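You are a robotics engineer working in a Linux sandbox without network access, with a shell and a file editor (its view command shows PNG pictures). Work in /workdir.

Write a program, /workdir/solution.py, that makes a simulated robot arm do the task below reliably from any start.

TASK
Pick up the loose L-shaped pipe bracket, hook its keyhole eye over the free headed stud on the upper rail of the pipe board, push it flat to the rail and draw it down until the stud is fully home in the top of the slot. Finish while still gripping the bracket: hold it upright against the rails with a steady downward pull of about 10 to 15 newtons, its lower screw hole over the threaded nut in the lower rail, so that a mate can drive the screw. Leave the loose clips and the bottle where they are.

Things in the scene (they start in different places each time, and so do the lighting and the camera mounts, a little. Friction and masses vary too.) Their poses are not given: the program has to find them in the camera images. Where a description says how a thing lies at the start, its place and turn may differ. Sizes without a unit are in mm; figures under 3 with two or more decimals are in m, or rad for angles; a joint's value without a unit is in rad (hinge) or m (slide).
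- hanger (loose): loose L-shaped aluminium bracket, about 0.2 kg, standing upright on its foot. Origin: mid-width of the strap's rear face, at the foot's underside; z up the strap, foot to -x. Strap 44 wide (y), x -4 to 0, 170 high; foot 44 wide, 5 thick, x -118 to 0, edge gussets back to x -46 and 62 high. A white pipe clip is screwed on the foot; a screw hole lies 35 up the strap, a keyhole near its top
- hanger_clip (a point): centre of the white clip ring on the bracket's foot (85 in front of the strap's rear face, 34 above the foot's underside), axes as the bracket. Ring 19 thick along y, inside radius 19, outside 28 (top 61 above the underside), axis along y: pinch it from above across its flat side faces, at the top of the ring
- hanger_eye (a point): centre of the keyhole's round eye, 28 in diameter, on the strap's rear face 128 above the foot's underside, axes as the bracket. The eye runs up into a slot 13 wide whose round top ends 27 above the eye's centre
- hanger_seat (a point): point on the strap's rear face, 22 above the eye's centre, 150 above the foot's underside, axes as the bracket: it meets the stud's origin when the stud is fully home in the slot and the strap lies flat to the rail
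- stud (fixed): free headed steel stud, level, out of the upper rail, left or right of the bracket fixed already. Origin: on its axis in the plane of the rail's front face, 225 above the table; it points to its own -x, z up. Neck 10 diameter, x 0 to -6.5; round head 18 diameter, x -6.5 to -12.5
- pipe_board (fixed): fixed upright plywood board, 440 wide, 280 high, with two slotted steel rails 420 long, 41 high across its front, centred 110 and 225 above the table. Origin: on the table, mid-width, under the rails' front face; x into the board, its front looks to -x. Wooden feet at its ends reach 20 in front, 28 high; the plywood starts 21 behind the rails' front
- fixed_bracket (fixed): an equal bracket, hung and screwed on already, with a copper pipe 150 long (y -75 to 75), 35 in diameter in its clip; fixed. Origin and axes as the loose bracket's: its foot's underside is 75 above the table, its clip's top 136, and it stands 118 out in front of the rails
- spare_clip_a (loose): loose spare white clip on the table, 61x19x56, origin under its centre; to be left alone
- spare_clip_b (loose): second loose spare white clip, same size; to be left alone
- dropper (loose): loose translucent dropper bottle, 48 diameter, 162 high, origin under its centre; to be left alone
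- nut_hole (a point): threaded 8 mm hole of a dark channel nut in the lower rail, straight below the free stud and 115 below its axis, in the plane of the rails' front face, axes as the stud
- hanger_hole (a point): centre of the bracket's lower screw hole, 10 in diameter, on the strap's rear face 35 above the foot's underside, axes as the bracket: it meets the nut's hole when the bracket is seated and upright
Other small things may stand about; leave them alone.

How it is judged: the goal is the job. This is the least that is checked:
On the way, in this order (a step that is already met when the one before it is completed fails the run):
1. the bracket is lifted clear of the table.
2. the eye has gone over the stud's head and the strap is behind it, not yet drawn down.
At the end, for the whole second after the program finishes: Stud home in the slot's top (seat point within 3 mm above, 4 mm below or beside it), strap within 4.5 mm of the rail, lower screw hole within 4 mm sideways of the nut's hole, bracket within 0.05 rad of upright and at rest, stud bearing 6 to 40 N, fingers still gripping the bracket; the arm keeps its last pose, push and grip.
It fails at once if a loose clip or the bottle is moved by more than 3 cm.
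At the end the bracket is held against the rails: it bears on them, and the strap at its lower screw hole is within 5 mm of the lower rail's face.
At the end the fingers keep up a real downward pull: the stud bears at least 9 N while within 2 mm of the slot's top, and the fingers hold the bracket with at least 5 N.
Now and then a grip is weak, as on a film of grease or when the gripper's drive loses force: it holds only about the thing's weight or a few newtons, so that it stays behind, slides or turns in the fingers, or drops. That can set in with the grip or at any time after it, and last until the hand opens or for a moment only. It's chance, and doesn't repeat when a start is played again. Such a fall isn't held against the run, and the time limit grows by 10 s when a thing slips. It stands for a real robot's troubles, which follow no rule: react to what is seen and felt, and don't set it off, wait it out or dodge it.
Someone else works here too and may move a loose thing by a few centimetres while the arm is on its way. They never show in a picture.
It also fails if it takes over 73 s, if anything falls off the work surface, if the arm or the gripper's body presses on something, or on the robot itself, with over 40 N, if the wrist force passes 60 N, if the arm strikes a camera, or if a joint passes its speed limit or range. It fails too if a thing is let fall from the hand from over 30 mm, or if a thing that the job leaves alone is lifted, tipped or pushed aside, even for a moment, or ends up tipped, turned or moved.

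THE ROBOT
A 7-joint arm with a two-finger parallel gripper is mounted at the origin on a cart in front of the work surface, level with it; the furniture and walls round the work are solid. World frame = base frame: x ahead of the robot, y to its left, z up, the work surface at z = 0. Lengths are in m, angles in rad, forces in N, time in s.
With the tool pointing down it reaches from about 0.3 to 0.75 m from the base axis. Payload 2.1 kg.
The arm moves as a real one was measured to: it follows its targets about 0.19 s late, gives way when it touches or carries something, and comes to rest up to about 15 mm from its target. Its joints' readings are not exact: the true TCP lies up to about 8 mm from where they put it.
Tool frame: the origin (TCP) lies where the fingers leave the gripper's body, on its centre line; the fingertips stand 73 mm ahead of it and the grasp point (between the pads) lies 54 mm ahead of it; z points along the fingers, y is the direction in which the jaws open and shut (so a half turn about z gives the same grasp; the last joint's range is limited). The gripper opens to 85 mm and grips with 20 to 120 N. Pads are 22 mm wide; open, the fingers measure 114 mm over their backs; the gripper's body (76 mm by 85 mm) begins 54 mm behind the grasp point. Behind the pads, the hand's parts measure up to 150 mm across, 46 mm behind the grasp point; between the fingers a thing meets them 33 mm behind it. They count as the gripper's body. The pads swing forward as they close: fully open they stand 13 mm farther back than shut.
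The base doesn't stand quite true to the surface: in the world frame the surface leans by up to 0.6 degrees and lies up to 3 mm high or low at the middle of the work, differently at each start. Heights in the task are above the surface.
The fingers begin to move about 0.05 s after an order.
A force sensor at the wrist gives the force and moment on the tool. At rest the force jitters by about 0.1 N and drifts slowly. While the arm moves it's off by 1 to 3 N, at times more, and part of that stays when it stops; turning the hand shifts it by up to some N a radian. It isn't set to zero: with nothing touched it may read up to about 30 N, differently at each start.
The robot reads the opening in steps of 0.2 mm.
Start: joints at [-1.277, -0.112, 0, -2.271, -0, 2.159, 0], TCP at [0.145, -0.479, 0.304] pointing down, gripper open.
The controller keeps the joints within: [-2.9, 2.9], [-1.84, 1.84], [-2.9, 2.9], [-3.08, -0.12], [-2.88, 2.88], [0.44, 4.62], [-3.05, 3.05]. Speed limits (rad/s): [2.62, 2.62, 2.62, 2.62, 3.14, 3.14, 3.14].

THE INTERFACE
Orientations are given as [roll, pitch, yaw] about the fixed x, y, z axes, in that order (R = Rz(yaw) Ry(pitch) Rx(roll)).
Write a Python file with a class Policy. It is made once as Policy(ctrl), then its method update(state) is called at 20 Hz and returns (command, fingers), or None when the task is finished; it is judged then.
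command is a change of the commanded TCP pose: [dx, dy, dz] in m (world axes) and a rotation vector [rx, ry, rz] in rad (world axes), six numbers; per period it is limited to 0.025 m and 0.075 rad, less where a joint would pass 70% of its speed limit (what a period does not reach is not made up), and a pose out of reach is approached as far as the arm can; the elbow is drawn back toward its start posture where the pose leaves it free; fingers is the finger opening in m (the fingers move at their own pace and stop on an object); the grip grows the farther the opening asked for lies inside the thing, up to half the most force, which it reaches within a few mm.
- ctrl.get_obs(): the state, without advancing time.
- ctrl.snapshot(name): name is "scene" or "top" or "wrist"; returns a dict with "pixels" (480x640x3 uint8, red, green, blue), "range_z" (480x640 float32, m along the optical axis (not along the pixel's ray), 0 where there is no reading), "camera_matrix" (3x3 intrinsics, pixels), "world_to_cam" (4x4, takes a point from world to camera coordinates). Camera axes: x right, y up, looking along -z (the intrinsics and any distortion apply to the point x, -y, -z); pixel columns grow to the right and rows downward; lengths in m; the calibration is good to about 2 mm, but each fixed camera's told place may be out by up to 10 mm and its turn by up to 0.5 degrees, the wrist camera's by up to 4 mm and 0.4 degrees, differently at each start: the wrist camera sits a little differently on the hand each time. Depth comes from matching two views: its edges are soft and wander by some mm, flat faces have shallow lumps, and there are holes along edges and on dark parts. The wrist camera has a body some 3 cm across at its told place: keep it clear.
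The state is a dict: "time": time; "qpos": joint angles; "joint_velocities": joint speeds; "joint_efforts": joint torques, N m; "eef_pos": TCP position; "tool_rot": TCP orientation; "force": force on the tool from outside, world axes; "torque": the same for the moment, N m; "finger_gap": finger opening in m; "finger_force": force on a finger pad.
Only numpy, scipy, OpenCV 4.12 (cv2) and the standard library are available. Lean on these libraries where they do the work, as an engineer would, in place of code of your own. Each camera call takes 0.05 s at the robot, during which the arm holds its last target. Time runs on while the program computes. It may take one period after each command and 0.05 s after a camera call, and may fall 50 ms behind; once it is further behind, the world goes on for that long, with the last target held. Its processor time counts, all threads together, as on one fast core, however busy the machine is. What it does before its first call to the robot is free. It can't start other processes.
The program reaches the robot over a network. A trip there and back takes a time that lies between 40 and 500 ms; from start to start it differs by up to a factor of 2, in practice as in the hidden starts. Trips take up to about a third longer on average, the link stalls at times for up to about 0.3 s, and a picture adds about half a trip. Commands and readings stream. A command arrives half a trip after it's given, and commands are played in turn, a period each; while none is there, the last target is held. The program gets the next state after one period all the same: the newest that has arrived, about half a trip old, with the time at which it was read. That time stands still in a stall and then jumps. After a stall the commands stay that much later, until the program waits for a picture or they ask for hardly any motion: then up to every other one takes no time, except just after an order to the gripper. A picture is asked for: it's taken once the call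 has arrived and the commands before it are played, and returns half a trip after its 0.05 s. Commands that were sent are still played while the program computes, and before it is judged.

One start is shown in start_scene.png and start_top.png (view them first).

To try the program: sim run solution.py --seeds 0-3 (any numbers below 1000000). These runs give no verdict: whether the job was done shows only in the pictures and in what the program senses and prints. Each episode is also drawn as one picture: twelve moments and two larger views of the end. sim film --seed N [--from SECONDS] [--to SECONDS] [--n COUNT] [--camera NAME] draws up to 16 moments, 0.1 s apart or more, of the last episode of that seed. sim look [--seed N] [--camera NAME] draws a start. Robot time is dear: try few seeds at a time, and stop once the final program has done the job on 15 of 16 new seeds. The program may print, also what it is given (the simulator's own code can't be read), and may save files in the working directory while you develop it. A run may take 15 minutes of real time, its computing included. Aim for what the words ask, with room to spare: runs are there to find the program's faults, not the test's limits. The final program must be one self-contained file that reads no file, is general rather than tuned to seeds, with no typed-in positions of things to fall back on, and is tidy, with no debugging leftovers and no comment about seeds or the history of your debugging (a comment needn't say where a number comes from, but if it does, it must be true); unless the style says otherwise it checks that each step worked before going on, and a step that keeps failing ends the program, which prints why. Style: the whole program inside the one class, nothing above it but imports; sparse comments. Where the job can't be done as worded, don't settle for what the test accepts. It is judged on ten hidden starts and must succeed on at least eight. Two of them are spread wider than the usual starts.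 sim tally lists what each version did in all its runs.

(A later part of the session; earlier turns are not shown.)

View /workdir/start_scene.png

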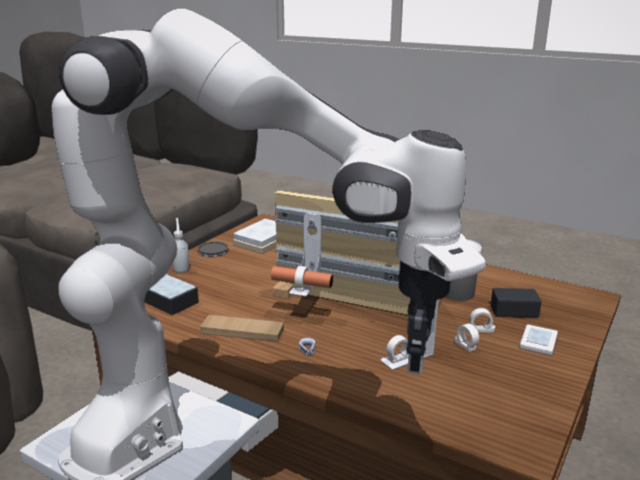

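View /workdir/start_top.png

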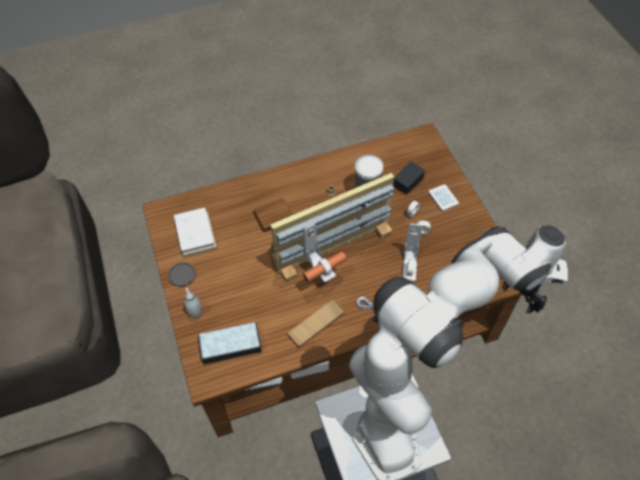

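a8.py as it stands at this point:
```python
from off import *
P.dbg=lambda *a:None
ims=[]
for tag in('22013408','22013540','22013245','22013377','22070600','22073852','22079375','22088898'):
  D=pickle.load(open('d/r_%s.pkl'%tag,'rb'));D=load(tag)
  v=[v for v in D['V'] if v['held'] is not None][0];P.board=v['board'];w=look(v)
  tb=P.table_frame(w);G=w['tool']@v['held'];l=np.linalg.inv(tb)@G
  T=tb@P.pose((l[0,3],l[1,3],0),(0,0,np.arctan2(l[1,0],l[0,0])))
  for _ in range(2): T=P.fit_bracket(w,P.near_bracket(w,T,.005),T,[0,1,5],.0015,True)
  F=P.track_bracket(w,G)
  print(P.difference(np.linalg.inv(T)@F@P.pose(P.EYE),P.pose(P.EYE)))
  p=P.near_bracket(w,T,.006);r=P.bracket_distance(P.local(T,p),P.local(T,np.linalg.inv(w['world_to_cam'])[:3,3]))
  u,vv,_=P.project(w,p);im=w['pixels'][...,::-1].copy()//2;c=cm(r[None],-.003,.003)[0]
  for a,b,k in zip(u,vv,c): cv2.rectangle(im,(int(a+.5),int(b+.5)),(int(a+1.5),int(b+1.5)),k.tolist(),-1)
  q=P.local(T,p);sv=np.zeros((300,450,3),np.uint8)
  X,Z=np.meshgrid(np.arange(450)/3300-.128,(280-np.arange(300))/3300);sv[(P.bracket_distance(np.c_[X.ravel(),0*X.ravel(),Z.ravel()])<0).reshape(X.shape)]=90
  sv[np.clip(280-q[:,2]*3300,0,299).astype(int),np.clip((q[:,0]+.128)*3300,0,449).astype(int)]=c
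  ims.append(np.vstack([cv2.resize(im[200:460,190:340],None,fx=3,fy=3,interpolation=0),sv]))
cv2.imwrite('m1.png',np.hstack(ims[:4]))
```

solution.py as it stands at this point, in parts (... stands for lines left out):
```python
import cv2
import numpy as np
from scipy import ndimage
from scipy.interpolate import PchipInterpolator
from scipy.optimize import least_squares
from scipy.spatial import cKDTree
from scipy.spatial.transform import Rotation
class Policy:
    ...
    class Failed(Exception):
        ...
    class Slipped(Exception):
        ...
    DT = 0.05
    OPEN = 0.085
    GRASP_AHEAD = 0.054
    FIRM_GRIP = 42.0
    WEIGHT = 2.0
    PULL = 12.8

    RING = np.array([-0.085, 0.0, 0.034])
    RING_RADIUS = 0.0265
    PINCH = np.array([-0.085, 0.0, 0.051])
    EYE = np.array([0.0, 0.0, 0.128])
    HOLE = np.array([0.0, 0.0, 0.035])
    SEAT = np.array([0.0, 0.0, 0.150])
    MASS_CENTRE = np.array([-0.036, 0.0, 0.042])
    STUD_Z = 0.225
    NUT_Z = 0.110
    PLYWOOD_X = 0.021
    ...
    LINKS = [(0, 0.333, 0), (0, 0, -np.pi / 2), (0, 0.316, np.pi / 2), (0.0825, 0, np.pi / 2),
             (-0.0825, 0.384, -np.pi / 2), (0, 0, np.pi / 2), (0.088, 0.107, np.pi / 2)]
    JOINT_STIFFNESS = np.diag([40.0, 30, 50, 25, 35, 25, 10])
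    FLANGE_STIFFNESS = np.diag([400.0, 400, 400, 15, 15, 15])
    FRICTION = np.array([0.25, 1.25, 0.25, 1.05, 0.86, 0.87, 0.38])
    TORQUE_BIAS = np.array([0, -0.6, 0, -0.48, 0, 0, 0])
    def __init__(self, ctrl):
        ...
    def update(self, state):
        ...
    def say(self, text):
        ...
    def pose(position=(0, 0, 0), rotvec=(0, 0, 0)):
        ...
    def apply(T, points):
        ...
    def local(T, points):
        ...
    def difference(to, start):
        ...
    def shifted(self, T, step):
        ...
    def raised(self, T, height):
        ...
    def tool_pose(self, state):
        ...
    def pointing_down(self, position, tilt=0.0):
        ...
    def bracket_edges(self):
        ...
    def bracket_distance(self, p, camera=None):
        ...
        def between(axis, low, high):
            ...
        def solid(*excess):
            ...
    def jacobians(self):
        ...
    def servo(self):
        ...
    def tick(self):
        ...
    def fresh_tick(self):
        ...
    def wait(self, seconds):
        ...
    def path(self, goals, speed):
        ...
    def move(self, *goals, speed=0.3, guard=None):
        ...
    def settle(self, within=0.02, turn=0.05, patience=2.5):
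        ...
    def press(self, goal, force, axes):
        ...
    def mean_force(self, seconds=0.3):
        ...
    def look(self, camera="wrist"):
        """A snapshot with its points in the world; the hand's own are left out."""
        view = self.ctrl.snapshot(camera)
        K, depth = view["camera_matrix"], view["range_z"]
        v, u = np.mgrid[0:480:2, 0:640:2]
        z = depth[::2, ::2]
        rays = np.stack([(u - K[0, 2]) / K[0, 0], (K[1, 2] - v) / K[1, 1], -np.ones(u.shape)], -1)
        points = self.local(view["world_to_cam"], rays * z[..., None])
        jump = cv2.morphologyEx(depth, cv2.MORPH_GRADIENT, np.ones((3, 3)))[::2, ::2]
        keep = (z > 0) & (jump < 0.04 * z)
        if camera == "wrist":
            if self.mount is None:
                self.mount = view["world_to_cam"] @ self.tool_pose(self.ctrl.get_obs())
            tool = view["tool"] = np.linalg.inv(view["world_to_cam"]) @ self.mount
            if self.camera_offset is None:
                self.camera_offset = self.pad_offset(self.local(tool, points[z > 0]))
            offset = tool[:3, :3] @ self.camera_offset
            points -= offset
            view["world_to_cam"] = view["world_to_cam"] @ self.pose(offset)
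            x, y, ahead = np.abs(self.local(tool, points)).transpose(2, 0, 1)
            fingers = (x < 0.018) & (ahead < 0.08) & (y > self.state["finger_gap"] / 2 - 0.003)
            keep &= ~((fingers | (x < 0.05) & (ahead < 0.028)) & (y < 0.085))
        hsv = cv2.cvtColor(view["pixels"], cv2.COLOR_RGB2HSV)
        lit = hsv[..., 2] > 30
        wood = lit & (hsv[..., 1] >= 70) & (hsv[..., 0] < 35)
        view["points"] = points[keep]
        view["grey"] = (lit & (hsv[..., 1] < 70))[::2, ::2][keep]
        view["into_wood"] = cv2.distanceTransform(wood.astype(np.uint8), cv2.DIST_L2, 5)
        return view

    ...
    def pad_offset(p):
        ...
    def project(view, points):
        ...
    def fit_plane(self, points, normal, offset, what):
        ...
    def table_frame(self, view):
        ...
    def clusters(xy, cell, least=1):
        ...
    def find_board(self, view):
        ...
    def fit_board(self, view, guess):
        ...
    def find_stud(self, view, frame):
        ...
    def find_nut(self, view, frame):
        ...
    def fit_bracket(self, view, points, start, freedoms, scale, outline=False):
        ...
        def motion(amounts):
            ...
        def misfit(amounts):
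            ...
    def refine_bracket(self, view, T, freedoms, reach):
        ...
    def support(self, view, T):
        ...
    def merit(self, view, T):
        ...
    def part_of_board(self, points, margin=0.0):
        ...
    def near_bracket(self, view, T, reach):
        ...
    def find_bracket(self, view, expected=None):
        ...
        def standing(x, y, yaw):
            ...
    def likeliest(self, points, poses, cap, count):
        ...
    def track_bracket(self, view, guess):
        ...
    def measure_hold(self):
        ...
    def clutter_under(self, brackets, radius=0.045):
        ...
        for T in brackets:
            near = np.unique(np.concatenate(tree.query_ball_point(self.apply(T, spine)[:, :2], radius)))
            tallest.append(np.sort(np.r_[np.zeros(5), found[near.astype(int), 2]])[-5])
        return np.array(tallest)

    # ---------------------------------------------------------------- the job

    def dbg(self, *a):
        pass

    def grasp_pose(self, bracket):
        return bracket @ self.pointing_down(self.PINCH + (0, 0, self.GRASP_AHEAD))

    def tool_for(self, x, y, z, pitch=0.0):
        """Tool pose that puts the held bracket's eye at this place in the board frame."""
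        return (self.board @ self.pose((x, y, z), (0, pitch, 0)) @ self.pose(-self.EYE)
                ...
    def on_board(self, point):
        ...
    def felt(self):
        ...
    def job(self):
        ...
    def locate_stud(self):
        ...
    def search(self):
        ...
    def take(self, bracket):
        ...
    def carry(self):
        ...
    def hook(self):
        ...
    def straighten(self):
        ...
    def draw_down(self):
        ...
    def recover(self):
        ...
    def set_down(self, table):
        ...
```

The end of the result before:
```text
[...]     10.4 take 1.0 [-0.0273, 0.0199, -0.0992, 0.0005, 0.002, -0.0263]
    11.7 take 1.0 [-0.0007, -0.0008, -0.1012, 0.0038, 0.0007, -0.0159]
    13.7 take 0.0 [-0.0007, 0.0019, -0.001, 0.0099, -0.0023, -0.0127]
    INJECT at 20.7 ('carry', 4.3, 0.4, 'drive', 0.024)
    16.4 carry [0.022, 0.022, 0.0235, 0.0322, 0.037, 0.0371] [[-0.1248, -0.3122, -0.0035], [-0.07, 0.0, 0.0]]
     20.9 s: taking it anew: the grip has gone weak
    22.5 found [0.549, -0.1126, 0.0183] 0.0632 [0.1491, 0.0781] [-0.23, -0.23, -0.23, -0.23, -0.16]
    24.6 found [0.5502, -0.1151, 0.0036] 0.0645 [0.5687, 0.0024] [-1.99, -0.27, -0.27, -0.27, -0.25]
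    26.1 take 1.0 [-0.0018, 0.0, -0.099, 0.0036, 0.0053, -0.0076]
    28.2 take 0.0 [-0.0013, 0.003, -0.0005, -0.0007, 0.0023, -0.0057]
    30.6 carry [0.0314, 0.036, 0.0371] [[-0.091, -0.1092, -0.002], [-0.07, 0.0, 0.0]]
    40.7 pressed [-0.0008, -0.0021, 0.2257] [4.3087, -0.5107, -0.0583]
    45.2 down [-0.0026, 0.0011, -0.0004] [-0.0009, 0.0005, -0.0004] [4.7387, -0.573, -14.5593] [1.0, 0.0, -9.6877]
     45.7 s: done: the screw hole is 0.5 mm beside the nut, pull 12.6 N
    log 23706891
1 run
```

```bash
cd /workdir; sed -i 's/hsv\[..., 1\] >= 70/hsv[..., 1] >= 55/; s/hsv\[..., 1\] < 70/hsv[..., 1] < 55/' solution.py; python3 a8.py; cp solution.py src_dbg.py; python3 - <<'E'
s=open('solution.py').read()
s=s.replace("    def dbg(self, *a):\n        pass\n\n","")
s=''.join(l for l in s.splitlines(True) if 'self.dbg(' not in l)
s=s.replace("    RING_RADIUS = 0.0265\n","    RING_RADIUS = 0.0265  # as the depth pictures show it\n")
open('solution.py','w').write(s)
E
awk 'length>108{print FILENAME": "FNR": "length}' solution.py; cat solution.py | sed -n '1,420p'
```

```bash
cd /workdir; sed -n '421,900p' solution.py
```

```text
[-0.0003 -0.0001  0.0001  0.0006 -0.0025  0.0002]
[-0.      0.0005  0.0001 -0.004  -0.0011 -0.0007]
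[ 0.0001 -0.0002  0.0001  0.0016  0.0001  0.0002]
[-0.0002  0.0006  0.0002 -0.0052 -0.002  -0.001 ]
[ 0.0001  0.0007 -0.0001 -0.0071  0.0015 -0.0017]
[ 0.     -0.0001 -0.0001  0.0006  0.0007  0.0003]
[-0.      0.      0.0002 -0.0004 -0.0008 -0.0001]
[-0.0001  0.0002  0.0002 -0.0017 -0.0013 -0.0004]
solution.py: 128: 111
solution.py: 824: 111
import cv2
import numpy as np
from scipy import ndimage
from scipy.interpolate import PchipInterpolator
from scipy.optimize import least_squares
from scipy.spatial import cKDTree
from scipy.spatial.transform import Rotation


class Policy:
    """Hangs the keyhole bracket on the free stud and holds it drawn down.

    Poses are 4x4 matrices. The steps are generators that yield once per control period.
    The board frame lies on the table under the free stud, in the plane of the rails' front.
    """

    class Failed(Exception):
        """The job cannot go on."""

    class Slipped(Exception):
        """The bracket has to be taken anew."""

    DT = 0.05
    OPEN = 0.085
    GRASP_AHEAD = 0.054
    FIRM_GRIP = 42.0
    WEIGHT = 2.0
    PULL = 12.8

    RING = np.array([-0.085, 0.0, 0.034])
    RING_RADIUS = 0.0265  # as the depth pictures show it
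    PINCH = np.array([-0.085, 0.0, 0.051])
    EYE = np.array([0.0, 0.0, 0.128])
    HOLE = np.array([0.0, 0.0, 0.035])
    SEAT = np.array([0.0, 0.0, 0.150])
    MASS_CENTRE = np.array([-0.036, 0.0, 0.042])
    STUD_Z = 0.225
    NUT_Z = 0.110
    PLYWOOD_X = 0.021

    # Arm model: links as (a, d, alpha); stiffness and friction match the logged joint torques.
    LINKS = [(0, 0.333, 0), (0, 0, -np.pi / 2), (0, 0.316, np.pi / 2), (0.0825, 0, np.pi / 2),
             (-0.0825, 0.384, -np.pi / 2), (0, 0, np.pi / 2), (0.088, 0.107, np.pi / 2)]
    JOINT_STIFFNESS = np.diag([40.0, 30, 50, 25, 35, 25, 10])
    FLANGE_STIFFNESS = np.diag([400.0, 400, 400, 15, 15, 15])
    FRICTION = np.array([0.25, 1.25, 0.25, 1.05, 0.86, 0.87, 0.38])
    TORQUE_BIAS = np.array([0, -0.6, 0, -0.48, 0, 0, 0])

    def __init__(self, ctrl):
        self.ctrl = ctrl
        self.state = self.tool = self.target = self.sent = None
        self.fingers = self.OPEN
        self.assist = np.zeros(7)
        self.trim = np.zeros(7)
        self.trimming = False
        self.push = np.zeros(3)
        self.push_at = self.PINCH
        self.held = None
        self.watching = False
        self.hooked = False
        self.board = None
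        self.fixed_y = self.middle_y = None
        self.rest = None
        self.surveys, self.sightings = [], []
        grid = np.mgrid[-0.118:0:0.002, -0.02:0.021:0.002, 0.003:0.17:0.002].reshape(3, -1).T
        self.skin = grid[self.bracket_distance(grid) < -0.0014][::2]
        self.edges = self.bracket_edges()
        self.mount = self.camera_offset = None
        self.script = self.job()

    def update(self, state):
        self.state = state
        self.tool = self.tool_pose(state)
        if self.sent is None:
            self.sent = self.target = self.tool
        try:
            next(self.script)
        except StopIteration:
            return None
        except self.Failed as why:
            self.say(f"giving up: {why}")
            return None
        return self.servo(), self.fingers

    def say(self, text):
        print(f"{self.state['time']:5.1f} s: {text}")

    # ---------------------------------------------------------------- geometry

    @staticmethod
    def pose(position=(0, 0, 0), rotvec=(0, 0, 0)):
        T = np.eye(4)
        T[:3, :3] = Rotation.from_rotvec(rotvec).as_matrix()
        T[:3, 3] = position
        return T

    @staticmethod
    def apply(T, points):
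        return np.asarray(points) @ T[:3, :3].T + T[:3, 3]

    @staticmethod
    def local(T, points):
        return (np.asarray(points) - T[:3, 3]) @ T[:3, :3]

    @staticmethod
    def difference(to, start):
        turn = Rotation.from_matrix(to[:3, :3] @ start[:3, :3].T).as_rotvec()
        return np.r_[to[:3, 3] - start[:3, 3], turn]

    def shifted(self, T, step):
        moved = self.pose(T[:3, 3] + step[:3], step[3:])
        moved[:3, :3] = moved[:3, :3] @ T[:3, :3]
        return moved

    def raised(self, T, height):
        return self.pose((0, 0, height)) @ T

    def tool_pose(self, state):
        return self.pose(state["eef_pos"], Rotation.from_euler("xyz", state["tool_rot"]).as_rotvec())

    def pointing_down(self, position, tilt=0.0):
        return self.pose(position, Rotation.from_euler("xyz", [np.pi, -tilt, 0]).as_rotvec())

    def bracket_edges(self):
        """Points on the edges that can make the bracket's outline."""
        side = np.array([(-0.118, 0), (-0.118, 0.005), (-0.046, 0.005), (-0.004, 0.062), (-0.004, 0.16),
                         (0, 0.16), (0, 0), (-0.118, 0)])
        lines = [((a[0], y, a[1]), (b[0], y, b[1])) for y in (-0.0222, 0.0222) for a, b in zip(side, side[1:])]
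        lines.append(((-0.118, -0.021, 0.005), (-0.118, 0.021, 0.005)))
        return np.vstack([np.linspace(a, b, int(np.linalg.norm(np.subtract(a, b)) / 0.0007))
                          for a, b in lines])

    def bracket_distance(self, p, camera=None):
        """Signed distance from points in the bracket's frame to its surface.

        Given a camera's place, the plates are thickened away from it, so that a fit
        cannot settle on their hidden faces.
        """
        def between(axis, low, high):
            if camera is not None:
                low, high = low - 0.006 * (camera[axis] > high), high + 0.006 * (camera[axis] < low)
            return np.maximum(low - p[:, axis], p[:, axis] - high)

        def solid(*excess):
            excess = np.stack(excess)
            return np.linalg.norm(np.maximum(excess, 0), axis=0) + np.minimum(excess.max(0), 0)

        x, y, z = p[:, 0], np.abs(p[:, 1]), p[:, 2]
        strap = solid(between(0, -0.004, 0), y - 0.022, np.abs(z - 0.085) - 0.085)
        keyhole = np.minimum(np.hypot(y, z - self.EYE[2]) - 0.014,
                             solid(y - 0.0065, np.abs(z - 0.141) - 0.013))
        foot = solid(np.abs(x + 0.059) - 0.059, y - 0.022, between(2, 0, 0.005))
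        radius = np.hypot(x - self.RING[0], z - self.RING[2])
        ring = solid(np.maximum(radius - self.RING_RADIUS, 0.019 - radius), y - 0.0095)
        slope = 0.805 * (-0.046 - x) + 0.593 * (z - 0.005)
        gussets = solid(slope, np.minimum(between(1, 0.019, 0.022), between(1, -0.022, -0.019)), x, -z)
        return np.minimum.reduce([np.maximum(strap, -keyhole), foot, ring, gussets])

    # ---------------------------------------------------------------- arm control

    def jacobians(self):
        """Jacobians at the TCP and at the flange."""
        T, axes, origins = np.eye(4), [], []
        for (a, d, alpha), q in zip(self.LINKS, self.state["qpos"]):
            T = T @ self.pose((a, 0, 0), (alpha, 0, 0)) @ self.pose((0, 0, d), (0, 0, q))
            axes.append(T[:3, 2])
            origins.append(T[:3, 3])
        return [np.c_[np.cross(axes, point - np.array(origins)), axes].T
                for point in (self.tool[:3, 3], T[:3, 3])]

    def servo(self):
        """Leads the target by the give that joint friction, the load and the push will cause."""
        J, flange = self.jacobians()
        inverse = np.linalg.pinv(J)
        stiffness = self.JOINT_STIFFNESS + flange.T @ self.FLANGE_STIFFNESS @ flange
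        error = inverse @ self.difference(self.target, self.tool)
        assist = self.TORQUE_BIAS + 0.8 * self.FRICTION * np.clip(error / 0.002, -1, 1)
        self.assist += 0.4 * (assist - self.assist)
        if self.trimming:
            self.trim += self.DT * 1.5 * stiffness @ np.clip(error, -0.01, 0.01)
            self.trim = np.clip(self.trim, -1.0, 1.0)
        torque = self.assist + self.trim
        if self.held is not None:
            for force, point in ((self.push, self.push_at), ((0, 0, self.WEIGHT), self.MASS_CENTRE)):
                arm = self.tool[:3, :3] @ self.apply(self.held, point)
                torque = torque + J.T @ np.r_[force, np.cross(arm, force)]
        wanted = self.shifted(self.target, J @ np.linalg.solve(stiffness, torque))
        step = self.difference(wanted, self.sent)
        step /= max(1, np.linalg.norm(step[:3]) / 0.023, np.linalg.norm(step[3:]) / 0.07,
                    np.abs(inverse @ step).max() / 0.07)
        self.sent = self.shifted(self.sent, step)
        return step

    def tick(self):
        yield
        if self.watching and self.state["finger_gap"] < 0.012:
            raise self.Slipped("the fingers are empty")
        if self.watching and self.state["finger_force"] < self.FIRM_GRIP:
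            raise self.Slipped("the grip has gone weak")

    def fresh_tick(self):
        """Like a tick, but sits out a stall of the link."""
        last = self.state["time"]
        while self.state["time"] == last:
            yield from self.tick()

    def wait(self, seconds):
        for _ in range(round(seconds / self.DT)):
            yield from self.tick()

    def path(self, goals, speed):
        """Tool poses, one a period, along a smooth curve from the target through the goals."""
        knots = np.array([self.difference(T, self.target) for T in (self.target, *goals)])
        legs = np.diff(knots, axis=0)
        times = np.maximum(np.linalg.norm(legs[:, :3], axis=1) / speed,
                           np.linalg.norm(legs[:, 3:], axis=1) / 0.8)
        times = np.r_[0, np.cumsum(np.maximum(times, 0.15))]
        curve = PchipInterpolator(times / times[-1], knots)
        u = np.linspace(0, 1, int((1.25 * times[-1] + 0.3) / self.DT) + 1)[1:]
        return [self.shifted(self.target, step) for step in curve(u * u * (3 - 2 * u))]

    def move(self, *goals, speed=0.3, guard=None):
        """Returns False if it met more force than the guard allows and stopped."""
        rest = self.state["force"]
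        poses = self.path(goals, speed)
        self.trimming = False
        for T in poses + poses[-1:] * 4:
            self.target = T
            self.trim *= 0.93
            yield from self.tick()
            if guard and np.linalg.norm(self.state["force"] - rest) > guard:
                self.target = self.tool
                return False
        return True

    def settle(self, within=0.02, turn=0.05, patience=2.5):
        """Waits until the tool rests near its target, trimming away what error is left."""
        calm = 0
        for _ in range(round(patience / self.DT)):
            yield from self.fresh_tick()
            error = self.difference(self.target, self.tool)
            off, twisted = np.linalg.norm(error[:3]), np.linalg.norm(error[3:])
            speed = np.linalg.norm((self.jacobians()[0] @ self.state["joint_velocities"])[:3])
            self.trimming = speed < 0.012 and off < 0.015
            calm = calm + 1 if off < within and twisted < turn and speed < 0.012 else 0
            if calm == 3:
                break
        self.trimming = False

    def press(self, goal, force, axes):
        """One period of pushing along some board axes while the goal holds the others."""
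        R = self.board[:3, :3]
        behind = (self.difference(self.tool, goal)[:3] @ R + 0.001 * np.sign(force)) * axes
        self.target = self.pose(R @ behind) @ goal
        self.push = R @ force
        yield from self.fresh_tick()

    def mean_force(self, seconds=0.3):
        forces = []
        for _ in range(round(seconds / self.DT)):
            yield from self.tick()
            forces.append(self.state["force"])
        return np.mean(forces, axis=0)

    # ---------------------------------------------------------------- perception

    def look(self, camera="wrist"):
        """A snapshot with its points in the world; the hand's own are left out."""
        view = self.ctrl.snapshot(camera)
        K, depth = view["camera_matrix"], view["range_z"]
        v, u = np.mgrid[0:480:2, 0:640:2]
        z = depth[::2, ::2]
        rays = np.stack([(u - K[0, 2]) / K[0, 0], (K[1, 2] - v) / K[1, 1], -np.ones(u.shape)], -1)
        points = self.local(view["world_to_cam"], rays * z[..., None])
        jump = cv2.morphologyEx(depth, cv2.MORPH_GRADIENT, np.ones((3, 3)))[::2, ::2]
        keep = (z > 0) & (jump < 0.04 * z)
        if camera == "wrist":
            if self.mount is None:
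                self.mount = view["world_to_cam"] @ self.tool_pose(self.ctrl.get_obs())
            tool = view["tool"] = np.linalg.inv(view["world_to_cam"]) @ self.mount
            if self.camera_offset is None:
                self.camera_offset = self.pad_offset(self.local(tool, points[z > 0]))
            offset = tool[:3, :3] @ self.camera_offset
            points -= offset
            view["world_to_cam"] = view["world_to_cam"] @ self.pose(offset)
            x, y, ahead = np.abs(self.local(tool, points)).transpose(2, 0, 1)
            fingers = (x < 0.018) & (ahead < 0.08) & (y > self.state["finger_gap"] / 2 - 0.003)
            keep &= ~((fingers | (x < 0.05) & (ahead < 0.028)) & (y < 0.085))
        hsv = cv2.cvtColor(view["pixels"], cv2.COLOR_RGB2HSV)
        lit = hsv[..., 2] > 30
        wood = lit & (hsv[..., 1] >= 55) & (hsv[..., 0] < 35)
        view["points"] = points[keep]
        view["grey"] = (lit & (hsv[..., 1] < 55))[::2, ::2][keep]
        view["into_wood"] = cv2.distanceTransform(wood.astype(np.uint8), cv2.DIST_L2, 5)
        return view

    @staticmethod
    def pad_offset(p):
        """How far from their known place the wrist camera sees the open pads, in the tool frame."""
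        p = p[(np.abs(p - (0, 0, 0.05)) < (0.02, 0.07, 0.015)).all(1)]
        edges = []
        for pad in (p[p[:, 1] > 0], p[p[:, 1] < 0]):
            if len(pad) < 30:
                return np.zeros(3)
            front = pad[pad[:, 0] < np.percentile(pad[:, 0], 10) + 0.003]
            edges.append((np.percentile(front[:, 0], 25) + 0.011,
                          np.percentile(front[:, 1], [10, 90]).mean(), 0))
        return np.clip(np.mean(edges, axis=0), -0.005, 0.005)

    @staticmethod
    def project(view, points):
        """Pixel columns, rows and depths of world points."""
        p = points @ view["world_to_cam"][:3, :3].T + view["world_to_cam"][:3, 3]
        K, depth = view["camera_matrix"], -p[..., 2]
        return K[0, 2] + K[0, 0] * p[..., 0] / depth, K[1, 2] - K[1, 1] * p[..., 1] / depth, depth

    def fit_plane(self, points, normal, offset, what):
        for band in (0.02, 0.01, 0.005, 0.003, 0.003):
            near = points[np.abs(points @ normal - offset) < band]
            if len(near) < 300:
                raise self.Failed(f"too little of {what} is in view")
            least = np.linalg.eigh(np.cov(near.T))[1][:, 0]
            normal = least * np.sign(least @ normal)
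            offset = normal @ near.mean(0)
        return normal, offset

    def table_frame(self, view):
        up, height = self.fit_plane(view["points"][::3], np.array([0, 0, 1.0]), 0, "the table")
        return self.pose(up * height, np.cross((0, 0, 1), up))

    @staticmethod
    def clusters(xy, cell, least=1):
        """Masks of the points that hang together on a grid."""
        if not len(xy):
            return []
        index = tuple(((xy - xy.min(0)) / cell).astype(int).T)
        counts = np.zeros([i.max() + 1 for i in index])
        np.add.at(counts, index, 1)
        labels, count = ndimage.label(counts >= least, np.ones((3, 3)))
        return [labels[index] == label for label in range(1, count + 1)]

    def find_board(self, view):
        """Rough frame under the board's middle, and the fixed bracket's place along it."""
        points = view["points"]
        upper = points[(np.abs(points[:, 2] - 0.22) < 0.04) & (np.hypot(*points[:, :2].T) < 1.1)]
        for mask in sorted(self.clusters(upper[:, :2], 0.02, 2), key=np.sum, reverse=True):
            if mask.sum() < 60:
                break
            dx, dy, x, y = cv2.fitLine(upper[mask, :2].astype(np.float32), cv2.DIST_HUBER,
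                                       0.005, 0.001, 0.001).ravel()
            into = np.array([dy, -dx]) * np.sign(x * dy - y * dx)
            frame = self.pose((x, y, 0), (0, 0, np.arctan2(into[1], into[0])))
            face = self.local(frame, upper[mask])
            left, right = np.percentile(face[:, 1], [99, 1])
            if abs(left - right - 0.43) > 0.07 or np.median(np.abs(face[:, 0])) > 0.012:
                continue
            frame = frame @ self.pose((-0.008, (left + right) / 2, 0))
            p = self.local(frame, points)
            pipe = p[(np.abs(p - (-0.085, 0, 0.115)) < (0.04, 0.2, 0.03)).all(1)]
            if len(pipe) > 10:
                return frame, np.median(pipe[:, 1])
        raise self.Failed("the board with its fixed bracket is not in the top view")

    def fit_board(self, view, guess):
        """The guess, set onto the table and the plywood as this view shows them."""
        table = self.table_frame(view)
        up, points = table[:3, 2], view["points"]
        p = self.local(guess, points)
        bare = (np.abs(p[:, 2] - 0.05) < 0.03) | (np.abs(p[:, 2] - 0.167) < 0.028)
        wood = points[bare & ~view["grey"] & (np.abs(p[:, 0] - self.PLYWOOD_X) < 0.04)]
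        if len(wood) < 300:
            raise self.Failed("too little of the board is in view")
        into, depth = self.fit_plane(wood, guess[:3, 0], np.median(wood @ guess[:3, 0]), "the board")
        centre = wood[np.abs(wood @ into - depth) < 0.003].mean(0)
        along = np.cross(up, into) / np.linalg.norm(np.cross(up, into))
        frame = np.eye(4)
        frame[:3, :3] = np.c_[np.cross(along, up), along, up]
        frame[:3, 3] = frame[:3, :3] @ (centre @ frame[:3, 0] - self.PLYWOOD_X,
                                        guess[:3, 3] @ along, table[:3, 3] @ up)
        return frame

    def find_stud(self, view, frame):
        """Place along the board of a stud's head that has no strap behind it, or None."""
        p = self.local(frame, view["points"])
        heads = p[(np.abs(p - (-0.013, 0, self.STUD_Z)) < (0.005, 0.22, 0.014)).all(1)]
        strap = p[(np.abs(p - (-0.004, 0, 0.165)) < (0.006, 0.3, 0.02)).all(1)]
        for mask in sorted(self.clusters(heads[:, 1:], 0.004), key=np.sum, reverse=True):
            y = np.median(heads[mask, 1])
            if mask.sum() >= 10 and np.ptp(heads[mask, 1]) < 0.03 \
                    and np.sum(np.abs(strap[:, 1] - y) < 0.02) < 30:
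                return y
        return None

    def find_nut(self, view, frame):
        """Place along the board of the nut's hole near the frame's origin, or None."""
        pixel = 0.0004
        z, y = np.mgrid[-35:36, -60:61] * pixel
        u, v, _ = self.project(view, self.apply(frame, np.stack([0 * y, y, z + self.NUT_Z], -1)))
        image = cv2.remap(cv2.cvtColor(view["pixels"], cv2.COLOR_RGB2GRAY).astype(np.float32),
                          u.astype(np.float32), v.astype(np.float32), cv2.INTER_CUBIC)
        radius = np.hypot(*np.mgrid[-18:19, -18:19] * pixel)
        model = np.select([radius < 0.004, radius < 0.0062], [0.0, 1.0], 0.6).astype(np.float32)
        match = cv2.matchTemplate(image, cv2.GaussianBlur(model, (0, 0), 2), cv2.TM_CCOEFF_NORMED)
        _, best, _, (column, row) = cv2.minMaxLoc(match)
        return y[0, column + 18] if best > 0.6 else None

    def fit_bracket(self, view, points, start, freedoms, scale, outline=False):
        """Fits the bracket to the points and, if asked, its outline to the wood seen round it.

        The freedoms index a twist about the ring.
        """
        p = self.local(start, points[::len(points) // (2000 if outline else 300) + 1])
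        camera = self.local(start, np.linalg.inv(view["world_to_cam"])[:3, 3])

        def motion(amounts):
            twist = amounts @ np.eye(6)[list(freedoms)]
            return self.pose(self.RING + twist[:3], twist[3:] * 10) @ self.pose(-self.RING)

        def misfit(amounts):
            T = motion(amounts)
```

```text
            distance = self.bracket_distance(self.local(T, p), camera)
            if not outline:
                return distance
            u, v, depth = self.project(view, self.apply(start @ T, self.edges))
            spill = ndimage.map_coordinates(view["into_wood"], [v, u], float, order=1)
            return np.r_[distance, 2 * spill * depth / view["camera_matrix"][0, 0]]

        fit = least_squares(misfit, np.zeros(len(freedoms)), loss="cauchy", f_scale=scale,
                            x_scale=0.01, ftol=1e-4, gtol=None, max_nfev=20)
        return start @ motion(fit.x)

    def refine_bracket(self, view, T, freedoms, reach):
        for within, scale in ((reach, reach / 3), (0.012, 0.003), (0.005, 0.0015)):
            points = self.near_bracket(view, T, within)
            if len(points) > 100:
                T = self.fit_bracket(view, points, T, freedoms, scale, outline=within < 0.01)
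        return T

    def support(self, view, T):
        """Share of the bracket's surface that the view confirms, and share it sees through."""
        u, v, depth = self.project(view, self.apply(T, self.skin))
        seen = ndimage.map_coordinates(view["range_z"], [v, u], order=0)
        gap = (seen - depth)[seen > 0]
        return np.sum(np.abs(gap + 0.002) < 0.004) / len(u), np.sum(gap > 0.012) / len(u)

    def merit(self, view, T):
        confirmed, refuted = self.support(view, T)
        return confirmed - 3 * refuted

    def part_of_board(self, points, margin=0.0):
        """Which points belong to the board or the fixed bracket."""
        p = self.local(self.board, points)
        board = np.abs(p - (0.02, self.middle_y, 0)) < np.add((0.023, 0.23, 1), margin)
        fixed = np.abs(p - (-0.06, self.fixed_y, 0.17)) < (0.07 + margin, 0.035 + 3 * margin, 0.102)
        return board.all(1) | fixed.all(1)

    def near_bracket(self, view, T, reach):
        points = view["points"][view["grey"]]
        points = points[~self.part_of_board(points)]
        return points[self.bracket_distance(self.local(T, points)) < reach]

    def find_bracket(self, view, expected=None):
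        """Pose of the bracket standing on the table, or None; if expected, only near there."""
        table, level = self.table_frame(view), (0, 1, 5)

        def standing(x, y, yaw):
            return table @ self.pose((x, y, 0), (0, 0, yaw))

        points = view["points"][view["grey"]]
        p = self.local(table, points)
        keep = (p[:, 2] > 0.003) & (p[:, 2] < 0.18) & (np.hypot(p[:, 0], p[:, 1]) < 0.85)
        keep &= ~self.part_of_board(points)
        fits = []
        if expected is not None:
            T = np.linalg.inv(table) @ expected
            keep &= np.linalg.norm(p[:, :2] - self.apply(T, self.MASS_CENTRE)[:2], axis=1) < 0.17
            upright = standing(*T[:2, 3], np.arctan2(T[1, 0], T[0, 0]))
            for start, freedoms in ((upright, level), (expected, range(6))):
                fits.append(self.refine_bracket(view, start, freedoms, 0.015))
                confirmed, refuted = self.support(view, fits[-1])
                if confirmed > 0.24 and refuted < 0.006 and fits[-1][2, 2] > 0.9:
                    return fits[-1]
        points, p = points[keep], p[keep]
        for mask in self.clusters(p[:, :2], 0.012):
            if mask.sum() < 150 or p[mask, 2].max() < 0.04 or p[mask, 2].min() > 0.03:
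                continue
            starts = [standing(*p[mask, :2].mean(0), yaw) @ self.pose((back, 0, 0))
                      for yaw in np.arange(-np.pi, np.pi, 0.3) for back in (0.02, 0.04, 0.06, 0.08)]
            fits += [self.refine_bracket(view, T, level, 0.03)
                     for T in self.likeliest(points[mask], starts, 0.02, 3)]
        if not fits:
            return None
        best = max(fits, key=lambda T: self.merit(view, T))
        if self.support(view, best)[1] > 0.02:
            best = self.refine_bracket(view, best, range(6), 0.025)
        enough = 0.35 if expected is None else 0.2
        return best if self.merit(view, best) > enough and best[2, 2] > 0.9 else None

    def likeliest(self, points, poses, cap, count):
        """The poses that bring the bracket's surface nearest to the points."""
        few, poses = points[::len(points) // 120 + 1], np.array(poses)
        p = (few - poses[:, None, :3, 3]) @ poses[:, :3, :3]
        distance = np.abs(self.bracket_distance(p.reshape(-1, 3))).reshape(len(poses), -1)
        return poses[np.argsort(np.minimum(distance, cap).mean(1))[:count]]

    def track_bracket(self, view, guess):
        """Pose of the bracket at a guess, or turned and slid from it in the fingers, or None."""
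        best = self.refine_bracket(view, guess, range(6), 0.015)
        confirmed, refuted = self.support(view, best)
        points = self.near_bracket(view, guess, 0.06)
        if (confirmed < 0.1 or refuted > 0.006) and len(points) > 100:
            turns = [self.pose(rotvec=(0, pitch, 0)) @ self.pose(-self.RING)
                     for pitch in np.arange(-0.3, 1.6, 0.08)]
            slides = [guess @ self.pose(self.RING + (x, 0, z))
                      for x in np.arange(-0.024, 0.013, 0.006) for z in np.arange(-0.03, 0.02, 0.006)]
            starts = self.likeliest(points, [slide @ turn for slide in slides for turn in turns], 0.006, 3)
            fits = [best] + [self.refine_bracket(view, T, range(6), 0.012) for T in starts]
            best = max(fits, key=lambda T: self.merit(view, T))
        return best if self.merit(view, best) > 0.06 else None

    def measure_hold(self):
        """Updates the bracket's pose in the hand, which has to be near the intended one."""
        view = self.look()
        bracket = self.track_bracket(view, view["tool"] @ self.held)
        if bracket is None:
            raise self.Slipped("the bracket is not where the hand should hold it")
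        self.held = np.linalg.inv(view["tool"]) @ bracket
        error = self.difference(self.grasp_pose(bracket), view["tool"])
        if np.linalg.norm(error[3:]) > 0.12 or np.linalg.norm(error[:3]) > 0.012:
            raise self.Slipped("the bracket has moved in the fingers")

    def clutter_under(self, brackets, radius=0.045):
        """Height of the tallest loose thing seen under or close to each pose of the bracket."""
        found = []
        for view in self.surveys:
            points = view["points"][::2]
            heights = self.local(self.table_frame(view), points)[:, 2]
            loose = (heights > 0.006) & ~self.part_of_board(points, 0.02)
            for seen in self.sightings:
                loose[loose] = self.bracket_distance(self.local(seen, points[loose])) > 0.015
            found.append(np.c_[points[loose, :2], heights[loose]])
        found = np.vstack(found)
        tree = cKDTree(found[:, :2])
        spine = np.linspace((-0.105, 0, 0), (-0.012, 0, 0), 6)
        tallest = []
        for T in brackets:
            near = np.unique(np.concatenate(tree.query_ball_point(self.apply(T, spine)[:, :2], radius)))
            tallest.append(np.sort(np.r_[np.zeros(5), found[near.astype(int), 2]])[-5])
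        return np.array(tallest)

    # ---------------------------------------------------------------- the job

    def grasp_pose(self, bracket):
        return bracket @ self.pointing_down(self.PINCH + (0, 0, self.GRASP_AHEAD))

    def tool_for(self, x, y, z, pitch=0.0):
        """Tool pose that puts the held bracket's eye at this place in the board frame."""
        return (self.board @ self.pose((x, y, z), (0, pitch, 0)) @ self.pose(-self.EYE)
                @ np.linalg.inv(self.held))

    def on_board(self, point):
        """Where a point of the held bracket is, in the board frame."""
        return self.local(self.board, self.apply(self.tool @ self.held, point))

    def felt(self):
        """Force of the bracket on the board, in the board's axes."""
        return (self.rest - self.state["force"]) @ self.board[:3, :3]

    def job(self):
        yield from self.locate_stud()
        bracket = None
        for _ in range(5):
            try:
                if bracket is None:
                    bracket = yield from self.search()
                yield from self.take(bracket)
                if self.hooked:
                    yield from self.straighten()
                else:
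                    yield from self.carry()
                    yield from self.hook()
                yield from self.draw_down()
                return
            except self.Slipped as why:
                self.say(f"taking it anew: {why}")
                bracket = yield from self.recover()
        raise self.Failed("the bracket was lost five times")

    def locate_stud(self):
        frame, fixed_y = self.find_board(self.look("top"))
        for along in -np.sign(fixed_y) * np.array([0.11, 0.05, 0.17]):
            goal = frame @ self.pointing_down((-0.16, along, 0.33), 0.6)
            midway = self.shifted(self.target, 0.5 * self.difference(goal, self.target))
            yield from self.move(self.raised(midway, 0.04), goal, speed=0.4)
            yield from self.settle()
            view = self.look()
            frame = self.fit_board(view, frame)
            y = self.find_stud(view, frame)
            if y is not None:
                break
        else:
            raise self.Failed("no free stud is to be seen on the upper rail")
        self.board = frame @ self.pose((0, y, 0))
        self.fixed_y, self.middle_y = fixed_y - y, -y
        p = self.local(self.board, view["points"][view["grey"]])
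        clip = p[(np.abs(p - (-0.085, self.fixed_y, 0.128)) < (0.03, 0.05, 0.012)).all(1)]
        if len(clip) > 40:
            self.fixed_y = np.median(clip[:, 1])

        # Seen from nearly the pose of the hooking, the errors of camera and joints cancel.
        for back, height in ((0.09, 0.255), (0.09, 0.28), (0.07, 0.245)):
            yield from self.move(self.board @ self.pointing_down((-back, 0, height)), speed=0.2)
            yield from self.settle(0.004, 0.015)
            view = self.look()
            self.board = self.fit_board(view, self.board)
            y = self.find_nut(view, self.board)
            if y is not None:
                self.board = self.board @ self.pose((0, y, 0))
                self.surveys.append(view)
                return
        raise self.Failed("no nut is to be seen under the stud")

    def search(self):
        """Sweeps the reach in front of the robot for the bracket."""
        for bearing in (-0.55, 0.0, 0.55, -0.95):
            goal = self.pose(rotvec=(0, 0, bearing)) @ self.pointing_down((0.42, 0, 0.36), 0.3)
            clear = self.shifted(self.target, 0.2 * self.difference(goal, self.target))
            clear[2, 3] = 0.34
            yield from self.move(clear, goal, speed=0.35)
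            yield from self.settle()
            view = self.look()
            self.surveys.append(view)
            bracket = self.find_bracket(view)
            if bracket is not None:
                self.sightings.append(bracket)
                return bracket
        raise self.Failed("the bracket is not to be seen standing on the table")

    def take(self, bracket):
        """Comes down on the clip, looking again at each stop, and pinches it."""
        error = self.difference(self.grasp_pose(bracket), self.tool)
        hover = np.linalg.norm(error[:3]) > 0.04 and not self.hooked
        for _ in range(7):
            grasp = self.grasp_pose(bracket)
            if hover:
                over = [self.raised(grasp, 0.17)] if self.tool[2, 3] > grasp[2, 3] + 0.2 else []
                yield from self.move(*over, self.raised(grasp, 0.1), speed=0.22)
                yield from self.settle(0.005, 0.03)
            elif (yield from self.move(grasp, speed=0.12, guard=8)):
                yield from self.settle(0.004, 0.02)
            else:
                yield from self.move(self.raised(self.tool, 0.06), speed=0.15)
                yield from self.settle()
            view = self.look()
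            bracket = (self.track_bracket if self.hooked else self.find_bracket)(view, bracket)
            if bracket is None:
                raise self.Slipped("the bracket has gone from under the hand")
            error = self.difference(self.grasp_pose(bracket), view["tool"])
            aside, turn = np.linalg.norm(error[:2]), np.linalg.norm(error[3:])
            if aside < 0.008 and abs(error[2]) < 0.008 and turn < 0.08:
                break
            hover = aside > 0.02 or turn > 0.25
            if hover and error[2] > -0.08:
                yield from self.move(self.raised(self.target, 0.09 + error[2]), speed=0.15)
        else:
            raise self.Failed("the fingers do not get round the clip")
        if aside > 0.0015 or abs(error[2]) > 0.003 or turn > 0.02:
            yield from self.move(self.grasp_pose(bracket))
            yield from self.settle(0.0012, 0.01, patience=1.0)
        if self.hooked:
            self.rest = (yield from self.mean_force()) - (0, 0, self.WEIGHT)
        self.fingers = 0.0
        gaps = []
        while len(gaps) < 50 and not (len(gaps) > 4 and gaps[-1] < 0.03 and np.ptp(gaps[-3:]) < 0.0003):
            yield from self.fresh_tick()
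            gaps.append(self.state["finger_gap"])
        self.held, self.watching = np.linalg.inv(self.tool) @ bracket, True
        yield from self.tick()
        self.measure_hold()

    def carry(self):
        """Takes the bracket just above the clutter, round the fixed pipe, to below the stud."""
        x, y, z = self.on_board((0, 0, 0))
        z, side = np.clip(z, -0.008, 0.008), np.sign(y)
        stops = [(min(x, -0.07), y, z), (-0.07, 0, 0)] if abs(y) > 0.03 else [(-0.07, 0, 0)]
        if side * self.fixed_y > 0 and abs(y) > abs(self.fixed_y) - 0.11:
            stops[:1] = [(-0.16, y, z), (-0.16, self.fixed_y - side * 0.11, z / 3)]
        route = [T @ self.held for T in self.path([self.tool_for(*(self.EYE + p)) for p in stops], 0.18)]
        below = ndimage.maximum_filter1d(self.clutter_under(route), 19, mode="nearest")
        heights = ndimage.uniform_filter1d(np.maximum(below + 0.015, 0.022), 13, mode="nearest")
        yield from self.move(self.raised(self.target, heights[0]), speed=0.1)
        yield from self.settle()
        self.measure_hold()

        # A jolt in the grip or in the moment about the pads calls for a look at once.
        recent = []
        for T, height in zip(route, heights):
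            self.target = self.raised(T, height) @ np.linalg.inv(self.held)
            self.trim *= 0.93
            yield from self.tick()
            recent.append((self.state["finger_force"], self.state["torque"] @ self.tool[:3, 1]))
            if len(recent) > 25 or (np.ptp(recent[-4:], axis=0) > (5, 0.08)).any():
                self.measure_hold()
                recent = []
        yield from self.settle()
        self.measure_hold()
        if self.on_board((0, 0, 0))[2] < 0.008:
            raise self.Slipped("the bracket is not clear of the table")

    def hook(self):
        """Passes the eye over the stud's head until the strap lies on the rails."""
        if not (yield from self.move(self.tool_for(-0.035, 0, self.STUD_Z - 0.03),
                                     self.tool_for(-0.028, 0, self.STUD_Z), speed=0.12, guard=6)):
            raise self.Slipped("the bracket has met something on its way up")
        yield from self.settle(0.004, 0.02)
        self.measure_hold()
        for dy, dz in ((0, 0), (0, 0.005), (0, -0.005), (0.005, 0), (-0.005, 0)):
            yield from self.move(self.tool_for(-0.019, dy, self.STUD_Z + dz, 0.01), speed=0.05)
            yield from self.settle(0.0012, 0.006)
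            self.rest = yield from self.mean_force()
            goal = self.tool_for(0.001, dy, self.STUD_Z + dz, 0.01)
            for T in self.path([goal], 0.025) + [goal] * 6:
                self.target = T
                yield from self.tick()
                if self.felt()[0] > 2:
                    break
            self.push_at = np.array([0, 0, 0.085])
            depths = []
            for _ in range(50):
                yield from self.press(goal, np.array([4.0, 0, 0]), (1, 0, 0))
                depths.append(self.on_board(self.EYE)[0])
                if len(depths) > 10 and depths[-1] - depths[-7] < 0.0004 and self.felt()[0] > 2:
                    break
            self.measure_hold()
            if self.on_board(self.EYE)[0] > -0.0035:
                self.hooked = True
                return
            self.push = np.zeros(3)
        raise self.Failed("the eye does not go over the stud's head")

    def straighten(self):
        """Eases the hanging bracket up in its slot and sets it square over the nut."""
        yield from self.move(self.tool_for(-0.001, 0, self.STUD_Z - 0.017), speed=0.03)
        yield from self.settle(0.001, 0.006, patience=1.2)

    def draw_down(self):
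        """Draws the stud home with a firmer pull, so that no friction bears it, then eases off."""
        goal = self.tool_for(0, 0, self.STUD_Z)
        self.push_at = np.array([-0.085, 0, 0.07])
        force, heights = np.array([4.0, 0, -2.0]), []
        for pull, periods in ((self.PULL + 4, 2), (self.PULL, 12)):
            wanted, steady = np.array([4.5, 0, -pull - self.WEIGHT]), 0
            for _ in range(120):
                heights.append(self.on_board(self.SEAT)[2] - self.STUD_Z)
                if heights[-1] < -0.007:
                    raise self.Slipped("the fingers slide down the clip")
                lack = wanted - self.felt()
                resting = len(heights) > 12 and heights[-7] - heights[-1] < 0.001
                if len(heights) < 8:
                    force[2] -= 0.5
                elif resting or heights[-1] < 0.003:
                    force = np.clip(force + np.clip(0.1 * lack, -0.6, 0.6), (1, 0, -26), (8, 0, 0))
                yield from self.press(goal, force, (1, 0, 1))
                steady = steady + 1 if resting and abs(lack[2]) < 1.2 else 0
                if steady == periods:
                    break
            else:
                raise self.Slipped("the pull does not hold steady")
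        self.measure_hold()
        seat = self.on_board(self.SEAT) - (0, 0, self.STUD_Z)
        hole = self.on_board(self.HOLE) - (0, 0, self.NUT_Z)
        if (np.abs([seat, hole]) > (0.0042, 0.0032, 0.004)).any():
            raise self.Slipped("the bracket does not sit home")
        yield from self.wait(0.3)
        pull = -self.felt()[2] - self.WEIGHT
        if not 10 < pull < 15:
            raise self.Slipped("the pull has given way")
        self.say(f"done: the screw hole is {1000 * abs(hole[1]):.1f} mm beside the nut, pull {pull:.1f} N")

    def recover(self):
        """Leaves the bracket hanging or standing, opens the hand, and returns its pose if seen."""
        self.watching, self.push = False, np.zeros(3)
        ahead = self.difference(self.target, self.tool)
        self.target = self.pose((0.6 * ahead[0], 0.6 * ahead[1], 0)) @ self.tool
        yield from self.settle(patience=1.0)
        if self.held is not None and self.state["finger_gap"] > 0.012:
            view = self.look()
            bracket = self.track_bracket(view, view["tool"] @ self.held)
            if bracket is not None:
                self.held = np.linalg.inv(view["tool"]) @ bracket
            stud = self.local(view["tool"] @ self.held, self.apply(self.board, (0, 0, self.STUD_Z)))
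            self.hooked = (np.abs(stud - (0, 0, 0.139)) < (0.005, 0.008, 0.021)).all()
            if not self.hooked:
                yield from self.set_down(self.table_frame(view))
            elif stud[2] < self.SEAT[2] - 0.004:
                step = self.board[:3, :3] @ (0.005, 0, stud[2] - self.SEAT[2])
                yield from self.move(self.pose(step) @ self.tool, speed=0.04, guard=10)
        self.held, self.fingers = None, self.OPEN
        yield from self.wait(0.8)
        view, nominal = self.look(), np.linalg.inv(self.grasp_pose(np.eye(4)))
        if self.hooked:
            bracket = self.track_bracket(view, self.board @ self.pose((0, 0, self.STUD_Z - self.SEAT[2])))
            self.hooked = bracket is not None
        else:
            bracket = self.find_bracket(view, view["tool"] @ nominal)
        if bracket is None:
            x, y, _ = self.tool[:3, 3]
            heading = np.arctan2(self.tool[1, 0], self.tool[0, 0])
            over = self.pose((x, y, 0), (0, 0, heading)) @ self.pointing_down((0, 0, 0.25))
            yield from self.move(self.raised(self.target, 0.04), over, speed=0.2)
            yield from self.settle()
            bracket = self.find_bracket(self.look(), over @ nominal)
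        return bracket

    def set_down(self, table):
        """Lowers the bracket onto its heel at a free spot nearby and rolls it onto its foot."""
        bracket = self.tool @ self.held
        pitch = np.arctan2(-bracket[:3, 0] @ table[:3, 2], bracket[:3, 2] @ table[:3, 2])
        lowest = self.local(table, self.apply(bracket, [(0, 0, 0), (-0.118, 0, 0)]))[:, 2].min()
        landed = self.raised(bracket, -lowest - 0.003)
        flat = landed @ self.pose(rotvec=(0, -pitch, 0))
        open_hand = self.RING + np.mgrid[-0.03:0.03:3j, -0.08:0.08:5j, 0.07:0.08].reshape(3, -1).T
        room = self.apply(flat, np.vstack([self.edges[::20], open_hand]))
        steps = [self.board[:3, :3] @ (x, y, 0) for x in (-0.03, 0, 0.03) for y in np.linspace(-0.09, 0.09, 7)]
        steps = sorted((step for step in steps if not self.part_of_board(room + step, 0.015).any()
                        or np.linalg.norm(step) < 0.01), key=np.linalg.norm)
        free = self.clutter_under([self.pose(step) @ flat for step in steps], 0.032) == 0
        aside = self.pose(steps[np.argmax(free)])

        # The hand turns with the bracket only as far as the wrist stays clear of its singularity.
        turn = np.clip(2.75 - self.state["qpos"][5], 0, 0.4)
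        pinch = self.local(self.held, (0, 0, self.GRASP_AHEAD))
        goals = [aside @ self.tool] if np.argmax(free) else []
        for roll in np.linspace(0, pitch, 2 + int(abs(pitch) / 0.2)):
            T = self.shifted(self.tool, np.r_[0, 0, 0, -min(roll, turn) * bracket[:3, 1]])
            rolled = aside @ landed @ self.pose(rotvec=(0, -roll, 0))
            T[:3, 3] = self.apply(rolled, pinch) - self.GRASP_AHEAD * T[:3, 2]
            goals.append(T)
        yield from self.move(*goals, speed=0.07, guard=10)
        yield from self.settle(patience=0.6)
```

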